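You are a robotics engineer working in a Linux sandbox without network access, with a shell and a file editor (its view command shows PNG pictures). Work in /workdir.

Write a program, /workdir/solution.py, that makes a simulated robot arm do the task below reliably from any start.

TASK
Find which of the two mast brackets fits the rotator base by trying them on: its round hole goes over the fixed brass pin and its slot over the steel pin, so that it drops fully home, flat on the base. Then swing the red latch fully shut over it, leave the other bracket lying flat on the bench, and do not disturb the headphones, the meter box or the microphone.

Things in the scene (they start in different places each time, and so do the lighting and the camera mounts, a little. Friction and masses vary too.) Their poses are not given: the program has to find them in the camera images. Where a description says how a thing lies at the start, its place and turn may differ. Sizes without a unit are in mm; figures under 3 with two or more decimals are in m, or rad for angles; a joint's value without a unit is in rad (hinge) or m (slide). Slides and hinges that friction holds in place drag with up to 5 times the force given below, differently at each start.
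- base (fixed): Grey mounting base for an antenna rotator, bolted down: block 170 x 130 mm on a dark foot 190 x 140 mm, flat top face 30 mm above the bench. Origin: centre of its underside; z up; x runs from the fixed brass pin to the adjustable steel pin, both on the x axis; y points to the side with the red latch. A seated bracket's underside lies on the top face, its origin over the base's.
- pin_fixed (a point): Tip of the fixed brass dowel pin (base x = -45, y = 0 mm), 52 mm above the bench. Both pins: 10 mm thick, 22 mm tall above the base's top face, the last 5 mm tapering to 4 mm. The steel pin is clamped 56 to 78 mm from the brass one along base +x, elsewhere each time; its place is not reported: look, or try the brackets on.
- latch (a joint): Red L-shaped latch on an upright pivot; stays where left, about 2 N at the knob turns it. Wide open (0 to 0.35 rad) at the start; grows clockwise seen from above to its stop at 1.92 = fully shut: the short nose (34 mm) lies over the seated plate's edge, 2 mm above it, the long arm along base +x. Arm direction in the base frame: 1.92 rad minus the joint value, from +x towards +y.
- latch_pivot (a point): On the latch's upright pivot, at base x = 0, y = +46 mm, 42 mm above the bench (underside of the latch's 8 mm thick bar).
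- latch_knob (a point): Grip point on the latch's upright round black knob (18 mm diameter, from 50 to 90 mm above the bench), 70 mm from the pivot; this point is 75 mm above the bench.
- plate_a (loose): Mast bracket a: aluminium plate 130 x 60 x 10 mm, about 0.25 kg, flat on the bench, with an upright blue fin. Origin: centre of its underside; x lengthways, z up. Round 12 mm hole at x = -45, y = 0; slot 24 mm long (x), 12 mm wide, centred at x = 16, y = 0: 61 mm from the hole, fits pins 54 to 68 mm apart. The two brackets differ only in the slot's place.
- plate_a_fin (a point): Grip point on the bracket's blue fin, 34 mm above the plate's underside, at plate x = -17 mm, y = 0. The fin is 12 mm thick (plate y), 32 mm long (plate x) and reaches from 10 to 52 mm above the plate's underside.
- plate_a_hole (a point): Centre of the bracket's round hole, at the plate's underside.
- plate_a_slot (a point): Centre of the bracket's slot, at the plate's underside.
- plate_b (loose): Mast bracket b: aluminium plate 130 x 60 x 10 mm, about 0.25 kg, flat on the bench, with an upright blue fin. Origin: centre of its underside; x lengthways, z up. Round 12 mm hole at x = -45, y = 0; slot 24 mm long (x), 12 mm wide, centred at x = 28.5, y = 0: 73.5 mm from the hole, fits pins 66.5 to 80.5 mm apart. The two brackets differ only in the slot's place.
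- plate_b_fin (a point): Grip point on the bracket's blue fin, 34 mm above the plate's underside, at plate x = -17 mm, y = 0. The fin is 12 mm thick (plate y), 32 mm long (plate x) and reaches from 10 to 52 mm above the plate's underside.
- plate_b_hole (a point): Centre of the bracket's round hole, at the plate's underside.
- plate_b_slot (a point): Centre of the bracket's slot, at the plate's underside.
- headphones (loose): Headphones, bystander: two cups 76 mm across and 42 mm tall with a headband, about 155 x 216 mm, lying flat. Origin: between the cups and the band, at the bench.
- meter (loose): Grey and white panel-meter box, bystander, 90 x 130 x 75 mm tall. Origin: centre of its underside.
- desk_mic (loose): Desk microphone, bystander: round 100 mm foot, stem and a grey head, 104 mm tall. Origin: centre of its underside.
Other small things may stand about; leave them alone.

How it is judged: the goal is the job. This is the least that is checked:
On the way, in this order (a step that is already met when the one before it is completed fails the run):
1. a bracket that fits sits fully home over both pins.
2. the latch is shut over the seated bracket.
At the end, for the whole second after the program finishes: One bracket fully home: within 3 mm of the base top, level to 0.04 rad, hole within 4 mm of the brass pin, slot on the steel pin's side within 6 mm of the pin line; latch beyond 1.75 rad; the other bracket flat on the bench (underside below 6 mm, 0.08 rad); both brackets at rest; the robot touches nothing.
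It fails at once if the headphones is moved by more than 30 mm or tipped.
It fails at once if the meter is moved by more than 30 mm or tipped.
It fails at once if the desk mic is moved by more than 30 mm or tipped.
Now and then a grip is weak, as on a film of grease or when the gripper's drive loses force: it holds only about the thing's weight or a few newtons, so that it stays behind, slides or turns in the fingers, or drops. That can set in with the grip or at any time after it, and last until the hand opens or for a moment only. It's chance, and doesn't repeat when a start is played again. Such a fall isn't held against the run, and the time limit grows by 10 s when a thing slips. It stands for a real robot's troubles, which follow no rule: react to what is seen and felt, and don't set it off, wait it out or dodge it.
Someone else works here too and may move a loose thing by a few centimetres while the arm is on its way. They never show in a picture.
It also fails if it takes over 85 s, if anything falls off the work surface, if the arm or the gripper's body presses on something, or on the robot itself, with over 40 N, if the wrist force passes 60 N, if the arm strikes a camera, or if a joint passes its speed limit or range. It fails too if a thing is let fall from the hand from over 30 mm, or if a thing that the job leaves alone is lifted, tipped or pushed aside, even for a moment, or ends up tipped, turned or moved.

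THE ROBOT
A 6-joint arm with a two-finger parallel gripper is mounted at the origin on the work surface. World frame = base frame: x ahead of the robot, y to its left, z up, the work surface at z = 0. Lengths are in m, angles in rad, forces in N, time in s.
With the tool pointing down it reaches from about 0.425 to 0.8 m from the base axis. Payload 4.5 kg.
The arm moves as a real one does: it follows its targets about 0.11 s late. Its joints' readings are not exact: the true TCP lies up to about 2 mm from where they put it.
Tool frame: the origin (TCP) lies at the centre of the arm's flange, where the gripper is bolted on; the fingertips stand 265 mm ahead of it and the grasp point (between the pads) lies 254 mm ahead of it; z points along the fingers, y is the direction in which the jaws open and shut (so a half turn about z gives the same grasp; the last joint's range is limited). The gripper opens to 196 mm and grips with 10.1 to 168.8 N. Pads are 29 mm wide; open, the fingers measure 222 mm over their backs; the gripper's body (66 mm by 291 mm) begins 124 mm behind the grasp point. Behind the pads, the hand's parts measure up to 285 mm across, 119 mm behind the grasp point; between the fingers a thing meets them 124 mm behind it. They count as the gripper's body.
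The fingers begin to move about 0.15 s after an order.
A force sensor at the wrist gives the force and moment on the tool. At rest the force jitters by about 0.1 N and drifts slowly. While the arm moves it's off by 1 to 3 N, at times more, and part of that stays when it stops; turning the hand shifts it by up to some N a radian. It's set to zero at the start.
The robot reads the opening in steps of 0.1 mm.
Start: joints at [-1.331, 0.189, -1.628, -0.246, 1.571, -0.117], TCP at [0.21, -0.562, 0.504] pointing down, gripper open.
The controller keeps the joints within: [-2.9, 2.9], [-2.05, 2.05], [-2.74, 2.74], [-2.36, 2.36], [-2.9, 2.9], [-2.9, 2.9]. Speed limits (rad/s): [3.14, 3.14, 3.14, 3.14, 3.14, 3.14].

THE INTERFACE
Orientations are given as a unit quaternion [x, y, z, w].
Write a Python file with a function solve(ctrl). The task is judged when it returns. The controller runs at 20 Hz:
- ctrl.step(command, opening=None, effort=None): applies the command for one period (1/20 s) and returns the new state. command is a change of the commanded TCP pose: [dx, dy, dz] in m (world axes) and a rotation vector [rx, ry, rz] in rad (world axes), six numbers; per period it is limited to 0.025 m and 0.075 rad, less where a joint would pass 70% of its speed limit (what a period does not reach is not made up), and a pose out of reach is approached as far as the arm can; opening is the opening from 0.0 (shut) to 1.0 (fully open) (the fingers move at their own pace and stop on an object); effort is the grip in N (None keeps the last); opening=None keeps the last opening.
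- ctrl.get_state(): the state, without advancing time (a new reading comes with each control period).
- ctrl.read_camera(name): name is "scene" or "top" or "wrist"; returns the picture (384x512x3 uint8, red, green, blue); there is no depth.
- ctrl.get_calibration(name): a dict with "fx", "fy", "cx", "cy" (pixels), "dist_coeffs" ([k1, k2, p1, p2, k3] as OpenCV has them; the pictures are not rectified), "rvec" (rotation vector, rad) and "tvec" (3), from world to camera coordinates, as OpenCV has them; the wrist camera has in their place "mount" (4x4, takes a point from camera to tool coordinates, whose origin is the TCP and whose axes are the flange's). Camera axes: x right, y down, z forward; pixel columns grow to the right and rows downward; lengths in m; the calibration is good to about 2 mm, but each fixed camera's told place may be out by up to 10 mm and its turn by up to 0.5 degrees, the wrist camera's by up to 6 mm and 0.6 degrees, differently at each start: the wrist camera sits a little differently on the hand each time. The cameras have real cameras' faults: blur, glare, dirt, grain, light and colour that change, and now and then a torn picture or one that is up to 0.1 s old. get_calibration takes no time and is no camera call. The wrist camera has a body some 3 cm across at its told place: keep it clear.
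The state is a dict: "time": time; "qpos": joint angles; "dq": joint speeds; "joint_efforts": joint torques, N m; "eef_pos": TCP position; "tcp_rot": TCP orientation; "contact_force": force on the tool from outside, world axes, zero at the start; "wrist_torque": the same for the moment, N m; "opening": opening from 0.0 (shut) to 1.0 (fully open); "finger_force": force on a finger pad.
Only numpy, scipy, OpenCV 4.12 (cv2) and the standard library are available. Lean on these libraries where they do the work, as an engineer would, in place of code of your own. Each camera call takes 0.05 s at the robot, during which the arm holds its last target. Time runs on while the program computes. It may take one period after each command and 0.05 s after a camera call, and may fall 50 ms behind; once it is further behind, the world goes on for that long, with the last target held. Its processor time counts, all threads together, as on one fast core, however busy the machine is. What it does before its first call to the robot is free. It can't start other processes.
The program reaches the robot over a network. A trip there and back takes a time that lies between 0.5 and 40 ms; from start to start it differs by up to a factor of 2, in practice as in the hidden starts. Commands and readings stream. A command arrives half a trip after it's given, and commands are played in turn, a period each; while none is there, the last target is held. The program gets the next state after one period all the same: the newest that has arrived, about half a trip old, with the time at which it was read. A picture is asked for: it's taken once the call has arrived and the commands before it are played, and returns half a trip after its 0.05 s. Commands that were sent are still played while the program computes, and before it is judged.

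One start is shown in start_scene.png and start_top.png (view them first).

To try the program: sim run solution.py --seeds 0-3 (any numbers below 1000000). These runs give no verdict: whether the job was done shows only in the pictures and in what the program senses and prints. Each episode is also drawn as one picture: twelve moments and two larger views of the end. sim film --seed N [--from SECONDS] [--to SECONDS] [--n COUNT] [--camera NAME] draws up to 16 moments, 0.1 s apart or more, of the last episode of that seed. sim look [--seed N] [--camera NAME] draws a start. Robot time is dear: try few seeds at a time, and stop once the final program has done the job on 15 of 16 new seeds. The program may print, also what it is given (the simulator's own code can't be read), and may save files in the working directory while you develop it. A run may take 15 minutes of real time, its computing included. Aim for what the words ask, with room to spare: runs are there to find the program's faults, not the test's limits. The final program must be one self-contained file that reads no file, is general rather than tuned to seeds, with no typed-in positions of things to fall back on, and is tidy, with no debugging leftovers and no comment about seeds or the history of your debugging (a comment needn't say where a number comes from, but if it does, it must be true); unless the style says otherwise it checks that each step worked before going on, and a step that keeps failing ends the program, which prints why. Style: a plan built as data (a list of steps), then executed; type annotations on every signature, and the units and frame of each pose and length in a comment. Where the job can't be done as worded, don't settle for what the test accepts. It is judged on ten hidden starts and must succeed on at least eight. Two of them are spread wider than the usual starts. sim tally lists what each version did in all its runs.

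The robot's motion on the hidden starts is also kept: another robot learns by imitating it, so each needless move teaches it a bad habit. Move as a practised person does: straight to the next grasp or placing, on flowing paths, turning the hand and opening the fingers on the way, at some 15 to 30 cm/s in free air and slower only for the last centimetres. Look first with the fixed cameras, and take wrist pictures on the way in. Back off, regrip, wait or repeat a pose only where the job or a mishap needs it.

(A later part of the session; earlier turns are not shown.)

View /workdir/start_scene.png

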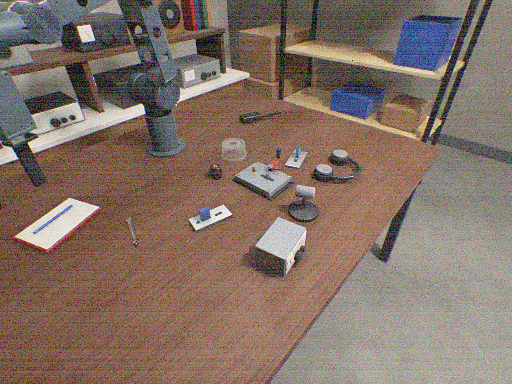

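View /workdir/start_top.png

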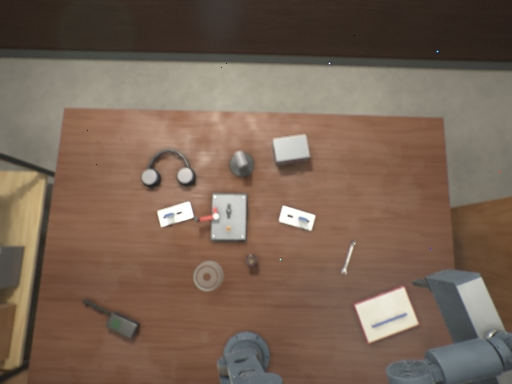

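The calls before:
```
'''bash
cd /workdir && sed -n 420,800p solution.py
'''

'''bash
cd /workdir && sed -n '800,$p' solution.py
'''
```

```text

def approach_rate(time_to_go: float) -> float:
    """Share of full speed at which to move with `time_to_go` (s, at full speed) left."""
    return min(1.0, np.sqrt(1.6 * time_to_go / RAMP), time_to_go / 0.09)


def beyond(force: Array, threshold: float) -> Array:
    """The part of each component of a force that exceeds a threshold, N."""
    return force - np.clip(force, -threshold, threshold)


class Arm:
    """The arm with its hand pointing down. A "hand pose" is [x, y, z, yaw]: the grasp point (world, m)
    and the heading of the tool's x axis (world, rad, not wrapped)."""

    def __init__(self, ctrl: Any) -> None:
        self.ctrl = ctrl
        self.state = ctrl.get_state()
        self.calibration = {name: ctrl.get_calibration(name) for name in ("top", "scene", "wrist")}
        self.mount = np.array(self.calibration["wrist"]["mount"])  # pose of the wrist camera, tool frame, m
        self.target = np.r_[self.state["eef_pos"] - [0, 0, GRASP_DEPTH], yaw_of(self.tool)]  # commanded hand pose
        self.trail = deque([self.target], maxlen=6)  # the last few of them
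        self.deadline = np.inf  # s, by when the present move must be over
        self.velocity = np.zeros(4)  # commanded: world, m/s and rad/s
        self.drift = 0.0  # measured sideways speed, m/s
        self.bias = np.zeros(6)  # force (N) and moment (N m) read in free air, world axes
        x, y = self.target[:2]
        # How far the wrist sits beside the plane in which the arm bends, m
        self.wrist_offset = np.hypot(x, y) * np.sin(np.arctan2(y, x) - self.state["qpos"][0])

    @property
    def tool(self) -> Array:
        """Measured tool pose, world frame, m."""
        return rigid(Rotation.from_quat(self.state["tcp_rot"]), self.state["eef_pos"])

    @property
    def hand(self) -> Array:
        """Measured pose of the grasp point, with z up and x along the tool's x, world frame, m."""
        return self.tool @ rigid(Rotation.from_euler("x", np.pi), [0, 0, GRASP_DEPTH])

    @property
    def gap(self) -> float:
        """Distance between the pads, m."""
        return self.state["opening"] * STROKE

    @property
    def wrench(self) -> Array:
        """Force (N) and moment (N m) from contacts, world axes."""
        return np.r_[self.state["contact_force"], self.state["wrist_torque"]] - self.bias

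    def tare(self, share: float = 1.0) -> None:
        """Take the present wrench, or a share of it, for that of free air."""
        self.bias = self.bias + share * self.wrench

    def reachable(self, frame: Array, near: float | None = None) -> Array:
        """The hand pose at `frame` (world, m), its yaw limited to the last joint's range; if a yaw
        `near` (rad) is given, it stays at that end of the range unless it lies far beyond it."""
        x, y, z = frame[:3, 3]
        shoulder = np.arctan2(y, x) - np.arcsin(self.wrist_offset / np.hypot(x, y))
        twist = wrap(yaw_of(frame) - shoulder)
        if near is not None and abs(near + wrap(yaw_of(frame) - near) - shoulder) < TWIST_LIMIT + 0.4:
            twist = near + wrap(yaw_of(frame) - near) - shoulder
        return np.array([x, y, z, shoulder + np.clip(twist, -TWIST_LIMIT, TWIST_LIMIT)])

    def miss(self, goal: Array) -> float:
        """How far the target is from being straight above the hand pose `goal`, m."""
        error = goal - self.target
        return float(np.hypot(*error[:2]) + TURN_RADIUS * abs(error[3]))

    def drive(self, velocity: Sequence[float], gap: float | None = None, effort: float | None = None) -> None:
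        """One period at a hand velocity (world, m/s and rad/s), with a pad distance (m) and a grip (N)."""
        self.velocity = np.array(velocity, float)
        change, before, since = self.velocity * PERIOD, self.tool, self.state["time"]
        self.target = self.target + change
        self.trail.append(self.target)
        self.state = self.ctrl.step(np.r_[change[:3], 0, 0, change[3]],
                                    opening=None if gap is None else gap / STROKE, effort=effort)
        self.drift = separation(before, self.tool) / max(self.state["time"] - since, PERIOD)

    def steer(self, goal: Array, cruise: float, gap: float | None = None, slack: float = 0.001) -> bool:
        """One period on the way to the hand pose `goal`: up to the height `cruise` (world, m), round the
        arm's own axis, and down a funnel. True once the target is over it and within `slack` (m) in height."""
        if self.state["time"] > self.deadline:
            raise Mishap("the hand does not get there")
        self.resync()
        x, y, z, yaw = self.target
        radius, miss = np.hypot(x, y), self.miss(goal)
        outward = np.hypot(*goal[:2]) - radius
        around = radius * wrap(np.arctan2(goal[1], goal[0]) - np.arctan2(y, x))
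        error = np.array([(outward * x - around * y) / radius, (outward * y + around * x) / radius, 0, goal[3] - yaw])
        time_to_go = max(np.hypot(outward, around) / TRAVEL_SPEED, abs(error[3]) / TURN_SPEED, 1e-9)
        wanted = error / time_to_go * approach_rate(time_to_go)
        top = max(cruise, goal[2])
        floor = np.interp(miss, [0.002, FUNNEL, 0.5], [goal[2], top, top + 0.1])
        height = max(top if miss > FUNNEL else goal[2], min(z, floor))
        if miss > FUNNEL:
            wanted *= np.clip((z - cruise + 0.035) / 0.02, 0, 1)
        wanted[2] = np.sign(height - z) * LIFT_SPEED * approach_rate(abs(height - z) / LIFT_SPEED)
        change = wanted - self.velocity
        level = max(np.hypot(*change[:2]) / TRAVEL_SPEED, abs(change[3]) / TURN_SPEED) * RAMP / PERIOD
        upright = abs(change[2]) / LIFT_SPEED * RAMP / PERIOD
        self.drive(self.velocity + change / np.maximum([level, level, upright, level], 1), gap)
        fast = self.velocity[2] <= 0 and np.linalg.norm(self.velocity[:3]) > 0.03
        if fast and np.linalg.norm(self.state["contact_force"]) > BUMP:
            self.velocity[[0, 1, 3]] = 0
            self.halt()
            raise Mishap("the hand bumped into something")
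        return self.miss(goal) < 0.001 and abs(self.target[2] - goal[2]) < slack

    def resync(self) -> None:
        """The controller drops what it cannot reach: where the hand has settled elsewhere, take its word."""
        hand, weights = self.hand, np.array([1, 1, 1, 2 * TURN_RADIUS])
        error = np.r_[hand[:3, 3] - self.target[:3], wrap(yaw_of(hand) - self.target[3])]
        settled = np.ptp(self.trail, axis=0) * weights < 0.002
        settled[:2] = settled[:2].all()
        self.target = self.target + error * (settled & (np.abs(error) * weights > 0.005))

    def halt(self) -> None:
        """Stop: in height at once, by taking back the target's lead, and sideways within four periods."""
        sideways = self.velocity * [1, 1, 0, 1]
        back = np.clip(self.hand[2, 3] - self.target[2], -0.022, 0.022) if abs(self.velocity[2]) > 0.005 else 0.0
        self.drive(0.7 * sideways + [0, 0, back / PERIOD, 0])
        for share in (0.4, 0.15, 0.0):
            self.drive(share * sideways)

    def lower(self, slow: float, free: float, firm: float, limit: float,
              watch: Callable[[], object] = lambda: None, effort: float | None = None) -> bool:
        """Feel the way down, giving way to side forces; False if the height `limit` is passed untouched.
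        Below `slow` the hand creeps, and above `free` it touches nothing. A touch below `firm` ends the
        move, a higher one only if it holds against a press. All are heights of the grasp point, world z, m.
        `watch` is called every period, and `effort` changes the grip (N)."""
        heights: list[float] = []
        self.tare()
        while self.target[2] > limit and len(heights) < 80:
            watch()
            z, force = self.hand[2, 3], self.wrench[:3]
            if z > free and np.linalg.norm(force) < 6:
                self.tare(0.5)
            if force[2] < 4 and (not heights or heights[0] - z > 0.004):
                heights, rate = [], -FEEL_SPEED * (1 if z < slow else 2.2)
            elif not heights:
                heights, rate = [z], max(0.0, z - self.target[2] - 0.0007) / PERIOD  # take back the target's lead
                if z < firm:
                    self.drive([0, 0, rate, 0])
                    return True
            else:
                heights.append(z)
                rate = np.clip((force[2] - 13) * GIVE[2], -0.006, 0.02) - 0.004 * (force[2] < 6)
                if force[2] > 7 and (z < firm or (len(heights) > 10 and heights[-9] - z < 0.0003)):
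                    return True
            self.drive([*np.clip(0.6 * GIVE[:2] * beyond(force[:2], 2.0), -0.015, 0.015), rate, 0], effort=effort)
        return bool(heights)

    def close_fingers(self, effort: float) -> float:
        """Grip with `effort` (N), giving way to large forces; returns the pad distance, m."""
        gaps = [self.gap]
        while len(gaps) < 30 and not (len(gaps) > 5 and abs(gaps[-1] - gaps[-2]) < 0.0003):
            self.drive([*np.clip(GIVE * beyond(self.wrench[:3], 8.0), -0.02, 0.02), 0], 0.0, effort)
            gaps.append(self.gap)
        return self.gap

    def open_fingers(self, gap: float) -> None:
        """Start opening to a pad distance (m), and wait until the pads have let go."""
        enough = min(self.gap + 0.003, gap - 0.003)
        for _ in range(20):
            self.drive(np.zeros(4), gap)
            if self.gap > enough:
                return

    def look(self, name: str) -> View:
        """A picture from the named camera."""
        calibration, tool, half = self.calibration[name], self.tool, self.gap / 2
        picture = self.ctrl.read_camera(name)
        self.state = self.ctrl.get_state()
        if name != "wrist":
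            to_camera = rigid(Rotation.from_rotvec(calibration["rvec"]), calibration["tvec"])
            return View(picture, calibration, np.linalg.inv(to_camera))
        view = View(cv2.medianBlur(picture, 3), calibration, tool @ self.mount)
        view.hide(tool, box((-0.033, 0.033), (-0.15, 0.15), (0.08, 0.124)), 12)  # gripper body, tool frame, m
        for side in (-1, 1):
            view.hide(tool, box((-0.015, 0.015), (side * half, side * (half + 0.014)), (0.14, FINGERTIP_DEPTH)), 6)
        return view


# ---------------------------------------------------------------- the job
# Heights of the grasp point, world z, m
CRUISE = 0.150  # a held bracket clears the tallest thing on the bench
KNOB_CRUISE = 0.128  # the fingertips clear the same
SEAT_HOVER = PIN_TIP + 0.006  # of a held bracket's underside
OVER_FIN = 0.041  # above the fin's grip point, the fingertips clear its top
# Pad distances, m
FIN_OPENING = 0.040
KNOB_OPENING = 0.044
RELEASE_OPENING = 0.030  # keeps the fingers off the latch's pivot
# Grips, N
FIN_GRIP = 60.0
KNOB_GRIP = 15.0
SLACK_GRIP = 15.0
# Where the fixed cameras search: round the middle of the arm's reach (world pose, m), and how far (m)
WORKSPACE = pose([0.55, 0.0, 0.0])
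BASE_REACH = 0.35
PLATE_REACH = 0.55
# Places from which to look for a lost bracket: x, y from where it was last known (its frame) and world z, m
VIEWPOINTS = [(-0.06, 0.0, 0.16), (-0.07, 0.0, 0.22), (-0.09, 0.09, 0.18), (0.03, -0.09, 0.22)]
# Shifts of the aim for repeated tries at the pins, base frame, m
AIM_SHIFTS = [(0.0, 0.0), (0.0, 0.0), (-0.005, 0.0), (0.005, 0.0), (0.0, -0.004), (0.0, 0.004)]
STEP_TIME = 12.0  # s that a step's moves may take
LATE_PICTURE = 0.03  # s: a change that this delay would explain is not acted on


@dataclass
class Job:
    """What is known of the scene."""
    arm: Arm
    base: Array = field(init=False)  # world pose, m
    latch: float = 0.0  # joint value, rad
    pin_gap: float = 0.0  # m
    plates: dict[str, Array] = field(default_factory=dict)  # world poses, m
    homes: dict[str, Array] = field(default_factory=dict)  # world poses (m) of the places they were taken from
    wanted: str = ""  # the bracket that is believed to fit
    kind: str = ""  # the bracket that is being handled
    just_found: bool = False  # it has just been measured from a standstill
    grip: Array = field(init=False)  # pose of its grip point in the hand frame, as last seen, m
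    first_grip: Array | None = None  # the same, as first seen
    loosened: bool = False  # it was gripped askew or the grip has weakened, so it may hang lower than it seems
    regrips: int = 0  # times it was put down because it was seen to slip
    grip_height: float = FIN[2]  # of the grasp point over its underside, m
    blocked: int = 0  # failed tries at the pins with this bracket
    swapped: bool = False  # the first choice has been given up
    felt_home: bool = False  # it came to rest at the height of the base's top
    felt_stop: bool = False  # the latch was felt to reach its stop


def survey(job: Job) -> None:
    """Find the base, the latch and the brackets with the fixed cameras, and choose a bracket."""
    views = [job.arm.look("top"), job.arm.look("scene")]
    turns = np.arange(0, np.pi, np.pi / 24)

    def locate(face: Face, reach: float, count: int) -> list[list[tuple[View, Array]]]:
        """For each of `count` parts: the views that show it, each with its world pose (m) there."""
        found = search_face(views[0], face, WORKSPACE, reach, turns, 0.005, count + 2)
        if found[count - 1][0] < found[count][0] + 0.15:  # the top camera leaves doubt: ask both
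            found += search_face(views[1], face, WORKSPACE, reach, turns, 0.005, count + 1)
            found = [(sum(search_face(view, face, place, 0.03, np.linspace(-0.1, 0.1, 3), 0.004)[0][0]
                          for view in views), place) for _, place in found]
        parts = []
        for _, place in best_apart(found, face.size[1], count):
            fits = [(view, track(view, face, place, 0.03, 0.08)) for view in views]
            parts.append([(view, fit.frame) for view, fit in fits if fit.support > 0.5])
        if len(parts) < count or not all(parts):
            raise Mishap("the fixed cameras do not show all the parts")
        return parts

    sights = locate(BASE_FACE, BASE_REACH, 1)[0]
    readings = [[find_latch(view, frame @ turn) for view, frame in sights] for turn in (np.eye(4), HALF_TURN)]
    turned = int(np.argmax([sum(redness for _, redness in reading) for reading in readings]))
    sights = [(view, frame @ HALF_TURN if turned else frame) for view, frame in sights]
    job.base, job.latch = levelled(sights[0][1]), readings[turned][0][0]
    misfit = sum(gap_misfits(view, frame) for view, frame in sights)
    job.pin_gap = float(np.average(PIN_GAPS, weights=np.exp(-20 * (misfit - misfit.min()))))

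    plates = locate(PLATE_FACE, PLATE_REACH, 2)
    misfits = [sum(plate_misfits(view, frame) for view, frame in sights) for sights in plates]
    best = [misfit.min(axis=0) for misfit in misfits]
    columns = (0, 1) if best[0][0] + best[1][1] < best[0][1] + best[1][0] else (1, 0)
    for sights, misfit, column in zip(plates, misfits, columns):
        frame = sights[0][1]
        job.plates["ab"[column]] = levelled(frame @ HALF_TURN if np.argmin(misfit[:, column]) else frame)
    job.kind = job.wanted = "a" if job.pin_gap < GAP_SPLIT else "b"
    print(f"the pins look {1000 * job.pin_gap:.1f} mm apart: trying bracket {job.wanted} first")


def on_bench(plate: Array) -> bool:
    """Whether a bracket at this world pose (m) lies flat on the bench."""
    return bool(plate[2, 3] < 0.001 and tilt_of(plate) < 0.01)


def reach_fin(job: Job) -> None:
    """Go to the bracket, following it with the wrist camera, and bring the open fingers round its fin."""
    arm, plate = job.arm, job.plates[job.kind]
    goal = arm.reachable(plate @ pose(FIN), arm.target[3])
    flat = on_bench(plate)
    astride = flat and arm.miss(goal) < 0.012 and arm.target[2] < FIN_TOP  # it has only just been laid down
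    sure, seen, doubts, since_picture = job.just_found or astride, None, 0, 99
    job.just_found = False
    while not (arm.steer(goal + [0, 0, 0 if flat and sure else OVER_FIN, 0], max(CRUISE, goal[2] + 0.07),
                         FIN_OPENING, 0.002) and sure):
        since_picture += 1
        in_time = not sure or arm.target[2] > goal[2] + OVER_FIN + 0.01
        if not (flat and in_time and arm.miss(goal) < 0.05 and since_picture >= 4):
            continue
        since_picture, steady = 0, arm.drift < 0.05
        fit = track(arm.look("wrist"), PLATE_FACE, plate, 0.055, 0.4)
        if fit.pins_down(0.0025) and fit.spread[5] < 0.02:
            repeated, seen = seen is not None and separation(seen, fit.frame) < 0.003, fit.frame
            if repeated or separation(plate, seen) > LATE_PICTURE * arm.drift:
                plate = job.plates[job.kind] = levelled(seen)
                goal = arm.reachable(plate @ pose(FIN), goal[3])
            sure = (steady or repeated) and arm.miss(goal) < 0.01
        elif steady and not sure:
            doubts += 1
            if doubts > 2:
                raise Mishap("the bracket is not where it was seen")
    if flat:
        arm.tare()
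    else:
        arm.lower(np.inf, goal[2] + OVER_FIN - 0.005, np.inf, goal[2] + 0.002)


def grip_fin(job: Job) -> None:
    """Grip the fin, and measure how the bracket sits in the fingers."""
    arm, plate = job.arm, job.plates[job.kind]
    flat = on_bench(plate)
    expected = np.linalg.inv(arm.hand) @ plate @ pose(FIN)
    if not flat and arm.close_fingers(SLACK_GRIP) > 0.009:  # a hard grip would wrench it against what it leans on
        free = arm.target + [0, 0, 0.03, 0]
        while not arm.steer(free, CRUISE, slack=0.003):
            pass
    if not 0.009 < arm.close_fingers(FIN_GRIP) < 0.016:
        raise Mishap("the fingers did not close on the fin")

    hand = arm.hand
    job.grip = rigid(Rotation.from_euler("y", -np.arcsin(expected[2, 0])), [expected[0, 3], 0, expected[2, 3]])
    job.first_grip, job.loosened = None, not flat
    measure_grip(job, arm.look("wrist"), hand, JUST_GRIPPED if flat else IN_THE_JAWS)
    if flat and job.first_grip is not None:
        # The fin is now centred in the jaws and the plate on the bench: what the camera says otherwise is
        # the error of its mount. The tool's y and z are the hand's reversed, so adding it takes it out.
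        error = job.grip[:3, 3] - [job.grip[0, 3], 0, FIN[2] - hand[2, 3]]
        arm.mount[:3, 3] += error
        job.grip = job.first_grip = pose(-error) @ job.grip
    job.grip_height = FIN[2] - job.grip[2, 3]
    job.homes.setdefault(job.kind, levelled(hand @ job.grip @ pose(-FIN)))
    if job.kind != job.wanted or max(tilt_of(plate), tilt_of(job.grip)) > 0.12:
        raise Mishap("the bracket has to be laid flat on the bench", "put back")


def measure_grip(job: Job, view: View, hand: Array, prior: Sequence[float] = IN_THE_JAWS) -> None:
    """Update how the bracket sits in the fingers, if a picture taken at the hand's world pose (m) shows it."""
    edges = PLATE_EDGES[job.kind] - np.r_[FIN, 0, 0, 0]
    start = job.grip if job.first_grip is None else job.first_grip
    fit = fit_edges(view, edges, hand @ start, prior, (7, 3, 2), signed=False)
    if fit.support < 0.75 and prior is IN_THE_JAWS:
        guesses = [pose([0, 0, drop]) @ start @ rigid(Rotation.from_euler("y", pitch))
                   for pitch in (-0.25, 0.2, 0.4, 0.6) for drop in (0.0, -0.015)]
        other = max((fit_edges(view, edges, hand @ guess, prior, (7, 3, 2)) for guess in guesses),
                    key=lambda item: item.support)
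        fit = other if other.support > fit.support + 0.2 else fit
    if fit.pins_down(0.002, 0.7):
        job.grip = np.linalg.inv(hand) @ fit.frame
        job.first_grip = job.grip if job.first_grip is None else job.first_grip


def check_slip(job: Job) -> None:
    """Raise a mishap if the bracket's far end has shifted or sunk in the hand. Glare can make it look
    nearer, so a rise is no proof; and after each regrip it takes more to raise the alarm again."""
    if job.first_grip is not None:
        was, now = apply(job.first_grip, FAR_END), apply(job.grip, FAR_END)
        sunk = min(was[2], FAR_END[2] + 0.002) - now[2]
        if max(abs(now[0] - was[0]) / 0.003, sunk / 0.007) > 1 + 0.4 * job.regrips:
            job.regrips += 1
            raise Mishap("the bracket slid or turned in the fingers", "put back")


def check_held(job: Job) -> bool:
    """Whether the grip feels firm. Raises a mishap if the bracket has left the fingers; until then,
    notes where it is."""
    if job.arm.gap < 0.008:
        raise Mishap("the bracket slipped out of the fingers", "find bracket")
    job.plates[job.kind] = levelled(job.arm.hand @ pose(-FIN))
    firm = job.arm.state["finger_force"] > 0.5 * FIN_GRIP
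    job.loosened |= not firm
    return firm


def hand_for(job: Job, plate: Array, height: float) -> Array:
    """The hand pose, at a height (world z, m), that holds the bracket over a world pose (m)."""
    turn = yaw_of(job.grip if job.first_grip is None else job.first_grip)
    held = pose(apply(job.grip, FAR_END), turn) @ pose(-FAR_END - FIN)
    return job.arm.reachable(levelled(plate @ np.linalg.inv(levelled(held)), height))
```

```text


def carry(job: Job) -> None:
    """Carry the bracket to just over the pins, lining it up with the base in the wrist camera."""
    arm = job.arm
    shift = pose([*AIM_SHIFTS[job.blocked % len(AIM_SHIFTS)], 0])

    def aim() -> Array:
        """The hand pose just over the pins; higher if the bracket may hang lower."""
        return hand_for(job, job.base @ shift, SEAT_HOVER + job.grip_height + 0.008 * job.loosened)

    lined_up, seen, doubts, since_picture, firm = False, None, 0, 0, True
    while not (arm.steer(aim(), CRUISE, slack=0.004) and lined_up):
        was_firm, firm = firm, check_held(job)
        near = arm.miss(aim()) < 0.03
        lifting = arm.velocity[2] > 0 and arm.target[2] > CRUISE - 0.035
        since_picture += 1
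        if was_firm and not firm:
            arm.halt()
            firm = check_held(job)
            if not firm and not near:
                raise Mishap("the grip has gone weak")
        elif lined_up or not (near and since_picture >= 3 or lifting and since_picture >= 9):
            continue
        since_picture, hand, steady = 0, arm.hand, near and arm.drift < 0.02
        view = arm.look("wrist")
        measure_grip(job, view, hand)
        check_slip(job)
        if near:
            view.hide(hand @ job.grip @ pose(-FIN), PLATE_BODY, 3)
            fit = track_base(view, job.base)
            if fit.pins_down(0.0012):
                repeated, seen = seen is not None and separation(seen, fit.frame) < 0.001, fit.frame
                if repeated or separation(job.base, seen) > LATE_PICTURE * arm.drift:
                    job.base = levelled(seen)
                lined_up = steady or (repeated and arm.drift < 0.08)
            else:
                doubts += steady
            lined_up = doubts > 2 or (lined_up and arm.miss(aim()) < 0.003)


def try_on(job: Job) -> None:
    """Lower the bracket over the pins by feel, and let go if it goes home."""
    arm, rise = job.arm, job.grip_height
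    over_pins = PIN_TIP + rise + 0.003  # world z of the grasp point, m
    touched = arm.lower(over_pins + 0.003, over_pins, BASE_TOP + rise + 0.005, BASE_TOP + rise - 0.004,
                        lambda: check_held(job))
    hand = arm.hand
    above_home = hand[2, 3] - rise - BASE_TOP
    job.felt_home = touched and abs(above_home) < 0.004
    if above_home < 0.013:  # past the pins' tapers
        job.base = levelled(hand @ pose([job.grip[0, 3], 0, 0]) @ pose(-FIN))
        job.plates[job.kind] = levelled(job.base, BASE_TOP)
        arm.open_fingers(RELEASE_OPENING)
        return

    force, moment = arm.wrench.reshape(2, 3) @ hand[:3, :3]
    contact_x = (-(GRASP_DEPTH - SENSOR_DEPTH + rise) * force[0] - moment[1]) / max(force[2], 1.0)  # hand frame, m
    measure_grip(job, arm.look("wrist"), hand)
    job.blocked += 1
    check_slip(job)
    wedged = not job.loosened and above_home < PIN_TIP - BASE_TOP - 0.002  # on the pins' tapers
    on_steel_pin = contact_x > 0.005 and abs(job.pin_gap - GAP_SPLIT) < 0.004  # and the choice was a close call
    if (wedged or on_steel_pin) and not job.swapped or job.blocked >= len(AIM_SHIFTS):
        job.wanted, job.blocked, job.swapped = OTHER[job.kind], 0, True
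        raise Mishap(f"bracket {job.kind} does not go over the pins", "put back")
    clear = np.r_[arm.target[:2], SEAT_HOVER + rise, arm.target[3]]
    while not arm.steer(clear, CRUISE):
        check_held(job)
    raise Mishap("the bracket missed the pins")


def put_back(job: Job) -> None:
    """Lay the held bracket down where it was taken from."""
    arm, home = job.arm, job.homes[job.kind]
    droop = max(0.0, -apply(job.grip @ pose(-FIN), PLATE_BODY)[:, 2].min() - FIN[2])  # below a good grip's, m
    hover = FIN[2] + droop + 0.012
    goal = hand_for(job, home, hover)
    while not arm.steer(goal, CRUISE + droop, slack=0.004):
        check_held(job)
    # In a slack grip a bracket that hangs askew turns flat as it meets the bench.
    touched = arm.lower(FIN[2] + 0.012, hover - 0.003, FIN[2] + 0.005, FIN[2] - 0.003, lambda: check_held(job),
                        SLACK_GRIP if job.loosened or droop > 0.004 else None)
    felt_bench = touched and arm.hand[2, 3] < FIN[2] + 0.005
    arm.open_fingers(FIN_OPENING)
    fit = track(arm.look("wrist"), PLATE_FACE, home, 0.025, 0.15)
    if fit.pins_down(0.0025) and abs(fit.frame[2, 3]) < 0.014:
        home = levelled(fit.frame)
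    elif not felt_bench:
        raise Mishap("the bracket is not seen flat on the bench", "find bracket")
    job.plates[job.kind], job.kind = home, job.wanted


def bluest_spot(view: View, plane: Array, reach: float) -> Array:
    """Where the picture is bluest on the xy plane of a world pose, within `reach` of its origin: x, y in it, m."""
    cell = 0.002
    patch = cv2.GaussianBlur(view.overhead(view.blueness * view.clear, plane, (reach, reach), cell), (0, 0), 4)
    return (np.array(cv2.minMaxLoc(patch)[3]) - len(patch) // 2) * cell


def can_lie(base: Array, plate: Array) -> bool:
    """Whether a bracket at the world pose `plate` (m) stays out of the bench and of the base at `base`."""
    x, y, z = apply(np.linalg.inv(base) @ plate, np.r_[PLATE_BODY, [[0, 0, 0]]]).T
    over_base = (np.abs(x) < BASE_SIZE[0] / 2 - 0.01) & (np.abs(y) < BASE_SIZE[1] / 2 - 0.01)
    return bool(np.all(z > BASE_TOP * over_base - 0.014))


def search_plate(view: View, kind: str, base: Array, around: Array, reach: float) -> Fit | None:
    """A bracket that lies fin up, level or askew, within `reach` (m) of `around`; `base` and `around`
    are world poses."""
    fin = np.array([[FIN[0] + x, 0, z] for x in (-0.011, 0, 0.011) for z in (0.025, 0.035, 0.044, 0.051)])
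    centre = pose([0, 0, PLATE_TOP])
    leans = [centre @ rigid(Rotation.from_euler("xyz", [roll, pitch, turn])) @ np.linalg.inv(centre)
             for roll in (0, -0.25, 0.25, -0.5, 0.5) for pitch in (0, -0.25, 0.25) for turn in (0, np.pi)]

    def fin_blueness(plate: Array) -> float:
        """Mean blueness where the fin would be, were the bracket at this world pose (m)."""
        return float(sample(view.blueness, view.pixels(plate, fin[None])).mean())

    fits = []
    for height, width in ((0.0, 0.060), (0.020, 0.054), (0.035, 0.060), (0.045, 0.054)):  # as it seems from above, m
        face, plane = Face((PLATE_SIZE[0], width), PLATE_TOP, PLATE_FACE.edges), levelled(around, height)
        bluest = plane @ pose([*bluest_spot(view, plane @ pose([0, 0, 0.03]), reach), 0])
        for middle, extent in ((plane, reach), (bluest, 0.032)):
            place = search_face(view, face, middle, extent, np.arange(0, np.pi, np.pi / 30), 0.004,
                                signed=height == 0)[0][1]
            starts = sorted((place @ lean for lean in leans), key=fin_blueness, reverse=True)[:4]
            for start in starts + [place, place @ HALF_TURN]:
                fit = fit_edges(view, BRACKET_EDGES[kind], start, LYING_ANYHOW, (8, 5, 3, 2), signed=False)
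                fits.append((fit.support + 0.3 * fin_blueness(fit.frame), fit))
    fits = [(score, fit) for score, fit in fits if fit.pins_down(0.002, 0.7) and can_lie(base, fit.frame)]
    return max(fits, key=lambda item: item[0])[1] if fits else None


def seat_error(view: View, kind: str, base: Array, plate: Array) -> float | None:
    """How far a bracket near the world pose `plate` (m) is from home, as a share of what the picture
    can tell apart; `base` is the base's world pose in the same picture. None if it is not seen."""
    fit = fit_edges(view, BRACKET_EDGES[kind], plate, (0.004, 0.004, 0.010, 1e-4, 0.08, 0.05), (6, 3, 2), signed=False)
    if not fit.pins_down(0.002, 0.7):
        return None
    seat = np.linalg.inv(base) @ fit.frame
    points = np.array([FAR_END + FIN, [0, 0, PLATE_TOP]])
    errors = apply(seat, points) - points - [0, 0, BASE_TOP]
    return float(np.abs(errors / [0.004, 0.004, 0.011]).max())


def look_past_other(job: Job, name: str) -> View:
    """A picture from the named camera, with the bracket that is not being handled masked out."""
    view, other = job.arm.look(name), job.plates[OTHER[job.kind]]
    if view.pixel_size(other) > 0:
        view.hide(other, np.r_[PLATE_BODY, FIN_BODY], 3)
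    return view


def spot_plate(job: Job, last: Array) -> Array:
    """World pose (m) at which a fixed camera sees the handled bracket's outline, or else `last`."""
    around, turns = pose(WORKSPACE[:3, 3], yaw_of(last)), np.linspace(-np.pi / 2, np.pi / 2, 25)
    found = [search_face(look_past_other(job, name), PLATE_FACE, around, PLATE_REACH, turns, 0.005)[0]
             for name in ("top", "scene")]
    score, place = max(found, key=lambda item: item[0])
    return place if score > 0.65 else last


def find_bracket(job: Job) -> None:
    """Look for the bracket from above, after it has slipped away or was not where it should be."""
    arm, last = job.arm, levelled(job.plates[job.kind])
    arm.halt()
    arm.open_fingers(FIN_OPENING)
    for viewpoint in VIEWPOINTS:
        goal = arm.reachable(last @ pose(viewpoint), arm.target[3])
        goal[:2] *= np.clip(np.hypot(*goal[:2]), *ARM_REACH) / np.hypot(*goal[:2])
        while not (arm.steer(goal, CRUISE, FIN_OPENING) and arm.drift < 0.01):
            pass
        view = look_past_other(job, "wrist")
        fit = search_plate(view, job.kind, job.base, last, 0.16)
        if fit is not None:
            break
        last = spot_plate(job, last)
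    else:
        raise Mishap("the bracket is nowhere to be seen lying fin up")
    plate = fit.frame
    if plate[2, 3] < 0.014 and tilt_of(plate) < 0.15:
        plate = levelled(fit_edges(view, PLATE_FACE.edges, levelled(plate), LYING_FLAT).frame)
    job.plates[job.kind], job.just_found = plate, True
    base = track_base(view, job.base)
    if base.pins_down(0.002):
        angle, redness = find_latch(view, base.frame)
        job.latch = angle if redness > 30 else job.latch
        error = seat_error(view, job.kind, base.frame, plate)
        if error is not None and error < 1:
            job.felt_home, job.wanted = True, job.kind
            raise Mishap("the bracket has dropped home by itself", "reach knob")
    if job.kind != job.wanted and on_bench(plate):
        job.kind, job.just_found = job.wanted, False


def knob_pose(job: Job, angle: float) -> Array:
    """The hand pose on the knob at a joint value of the latch (rad), the jaws across the long arm."""
    return job.arm.reachable(latch_frame(job.base, angle) @ pose(KNOB))


def grip_knob(job: Job) -> None:
    """Go to the latch's knob and grip it."""
    arm = job.arm
    while not arm.steer(knob_pose(job, job.latch), KNOB_CRUISE, KNOB_OPENING, 0.003):
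        pass
    arm.tare()
    if not 0.014 < arm.close_fingers(KNOB_GRIP) < 0.023:
        raise Mishap("the fingers did not close on the knob")


def reach_knob(job: Job) -> None:
    """Rise from the bracket, check on the way that it is home, and grip the knob."""
    arm = job.arm
    while arm.target[2] < KNOB_CRUISE - 0.03 and arm.miss(knob_pose(job, job.latch)) > FUNNEL:
        arm.steer(knob_pose(job, job.latch), KNOB_CRUISE)
    view = arm.look("wrist")
    base = track_base(view, job.base)
    error = seat_error(view, job.kind, base.frame, base.frame @ pose([0, 0, BASE_TOP]))
    if (error is None and not job.felt_home) or (error is not None and error > (1.6 if job.felt_home else 1.0)):
        raise Mishap("the bracket is not home", "find bracket")
    angle, redness = find_latch(view, base.frame)
    if base.pins_down(0.002) and redness > 30:
        job.latch = angle
    grip_knob(job)


def swing(job: Job, end: float) -> None:
    """Swing the gripped latch to a joint value (rad), or until its stop is felt, and let go of it."""
    arm, angle, rate, drag, grip_gap = job.arm, job.latch, 0.0, 0.0, job.arm.gap
    way = np.sign(end - angle)
    overrun = 0.12 if end == LATCH_STOP else 0.0  # rad, within which the stop is felt for
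    job.felt_stop = False
    while (to_go := way * (end - angle)) > -overrun and not job.felt_stop:
        if abs(arm.gap - grip_gap) > 0.004 or np.linalg.norm(arm.wrench[:3]) > 30:  # slipping, or stuck
            angle -= way * (0.07 + 0.11 * rate)  # the latch lags behind the target
            break
        rate = min(rate + TURN_SPEED * PERIOD / RAMP, 1.3, 0.3 + 4.5 * max(to_go - 0.05, 0))
        axes = arm.hand[:3, :3]
        radial, _, upward = arm.wrench[:3] @ axes
        ease = np.clip(GIVE * (axes @ beyond(np.array([radial, 0, upward]), 2.0)), -0.02, 0.02)
        step = knob_pose(job, angle + way * rate * PERIOD) - knob_pose(job, angle)
        arm.drive(step / PERIOD + np.r_[ease, 0])
        angle += way * rate * PERIOD
        resistance = way * arm.wrench[:3] @ arm.hand[:3, 1]
        if to_go > 0.15:
            drag += 0.3 * (resistance - drag)
        job.felt_stop = to_go < 0.08 and resistance > drag + 5
    job.latch = float(np.clip(angle, 0, LATCH_STOP))
    arm.open_fingers(KNOB_OPENING)


def clear_latch(job: Job) -> None:
    """Open the latch if it has been knocked into the bracket's way."""
    if job.latch > LATCH_CLEAR:
        grip_knob(job)
        swing(job, LATCH_OPEN)
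        job.just_found = False


def shut_latch(job: Job) -> None:
    """Swing the latch to its stop."""
    swing(job, LATCH_STOP)


def withdraw(job: Job) -> None:
    """Lift the hand clear and check that the latch is shut."""
    arm = job.arm
    arm.open_fingers(KNOB_OPENING)
    goal = np.r_[arm.target[:2], KNOB_CRUISE, arm.target[3]]
    if not job.felt_stop:  # look from where the latch's whole swing shows
        goal = arm.reachable(job.base @ pose([-0.04, 0.05, CRUISE]))
    while not (arm.steer(goal, KNOB_CRUISE, KNOB_OPENING) and arm.drift < 0.02):
        pass
    view = arm.look("wrist")
    base = track_base(view, job.base)
    angle, redness = find_latch(view, base.frame if base.pins_down(0.003) else job.base)
    job.latch = angle if redness > (40 if job.felt_stop else 25) else job.latch
    if job.latch < LATCH_SHUT:
        job.felt_stop = False
        raise Mishap(f"the latch stands at {job.latch:.2f} rad")


@dataclass(frozen=True)
class Step:
    """One step of the plan."""
    name: str
    action: Callable[[Job], None]
    then: str | None  # the step that follows if it works; None ends the job
    otherwise: str  # the step that usually follows if it does not
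    tries: int  # how many times it may fail before the program gives up


PLAN = [
    Step("survey", survey, then="reach fin", otherwise="survey", tries=3),
    Step("reach fin", reach_fin, then="grip fin", otherwise="find bracket", tries=4),
    Step("grip fin", grip_fin, then="carry", otherwise="find bracket", tries=5),
    Step("carry", carry, then="try on", otherwise="put back", tries=6),
    Step("try on", try_on, then="reach knob", otherwise="carry", tries=14),
    Step("reach knob", reach_knob, then="shut latch", otherwise="withdraw", tries=4),
    Step("shut latch", shut_latch, then="withdraw", otherwise="withdraw", tries=3),
    Step("withdraw", withdraw, then=None, otherwise="regrip knob", tries=4),
    # Reached only after a mishap:
    Step("put back", put_back, then="reach fin", otherwise="put back", tries=4),
    Step("find bracket", find_bracket, then="clear latch", otherwise="find bracket", tries=3),
    Step("clear latch", clear_latch, then="reach fin", otherwise="find bracket", tries=2),
    Step("regrip knob", grip_knob, then="shut latch", otherwise="withdraw", tries=3),
]


def solve(ctrl: Any) -> None:
    """Execute the plan."""
    job = Job(Arm(ctrl))
    steps = {step.name: step for step in PLAN}
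    failures = dict.fromkeys(steps, 0)
    name: str | None = PLAN[0].name
    while name is not None:
        step = steps[name]
        job.arm.deadline = job.arm.state["time"] + STEP_TIME
        try:
            step.action(job)
            name = step.then
        except Mishap as mishap:
            failures[name] += 1
            print(f"{job.arm.state['time']:.1f} s, {name}: {mishap}")
            if failures[name] >= step.tries:
                print(f"giving up: the step '{name}' keeps failing")
                job.arm.halt()
                return
            name = mishap.resume or step.otherwise
    print(f"done: bracket {job.kind} is home and the latch stands at {job.latch:.2f} rad")
```

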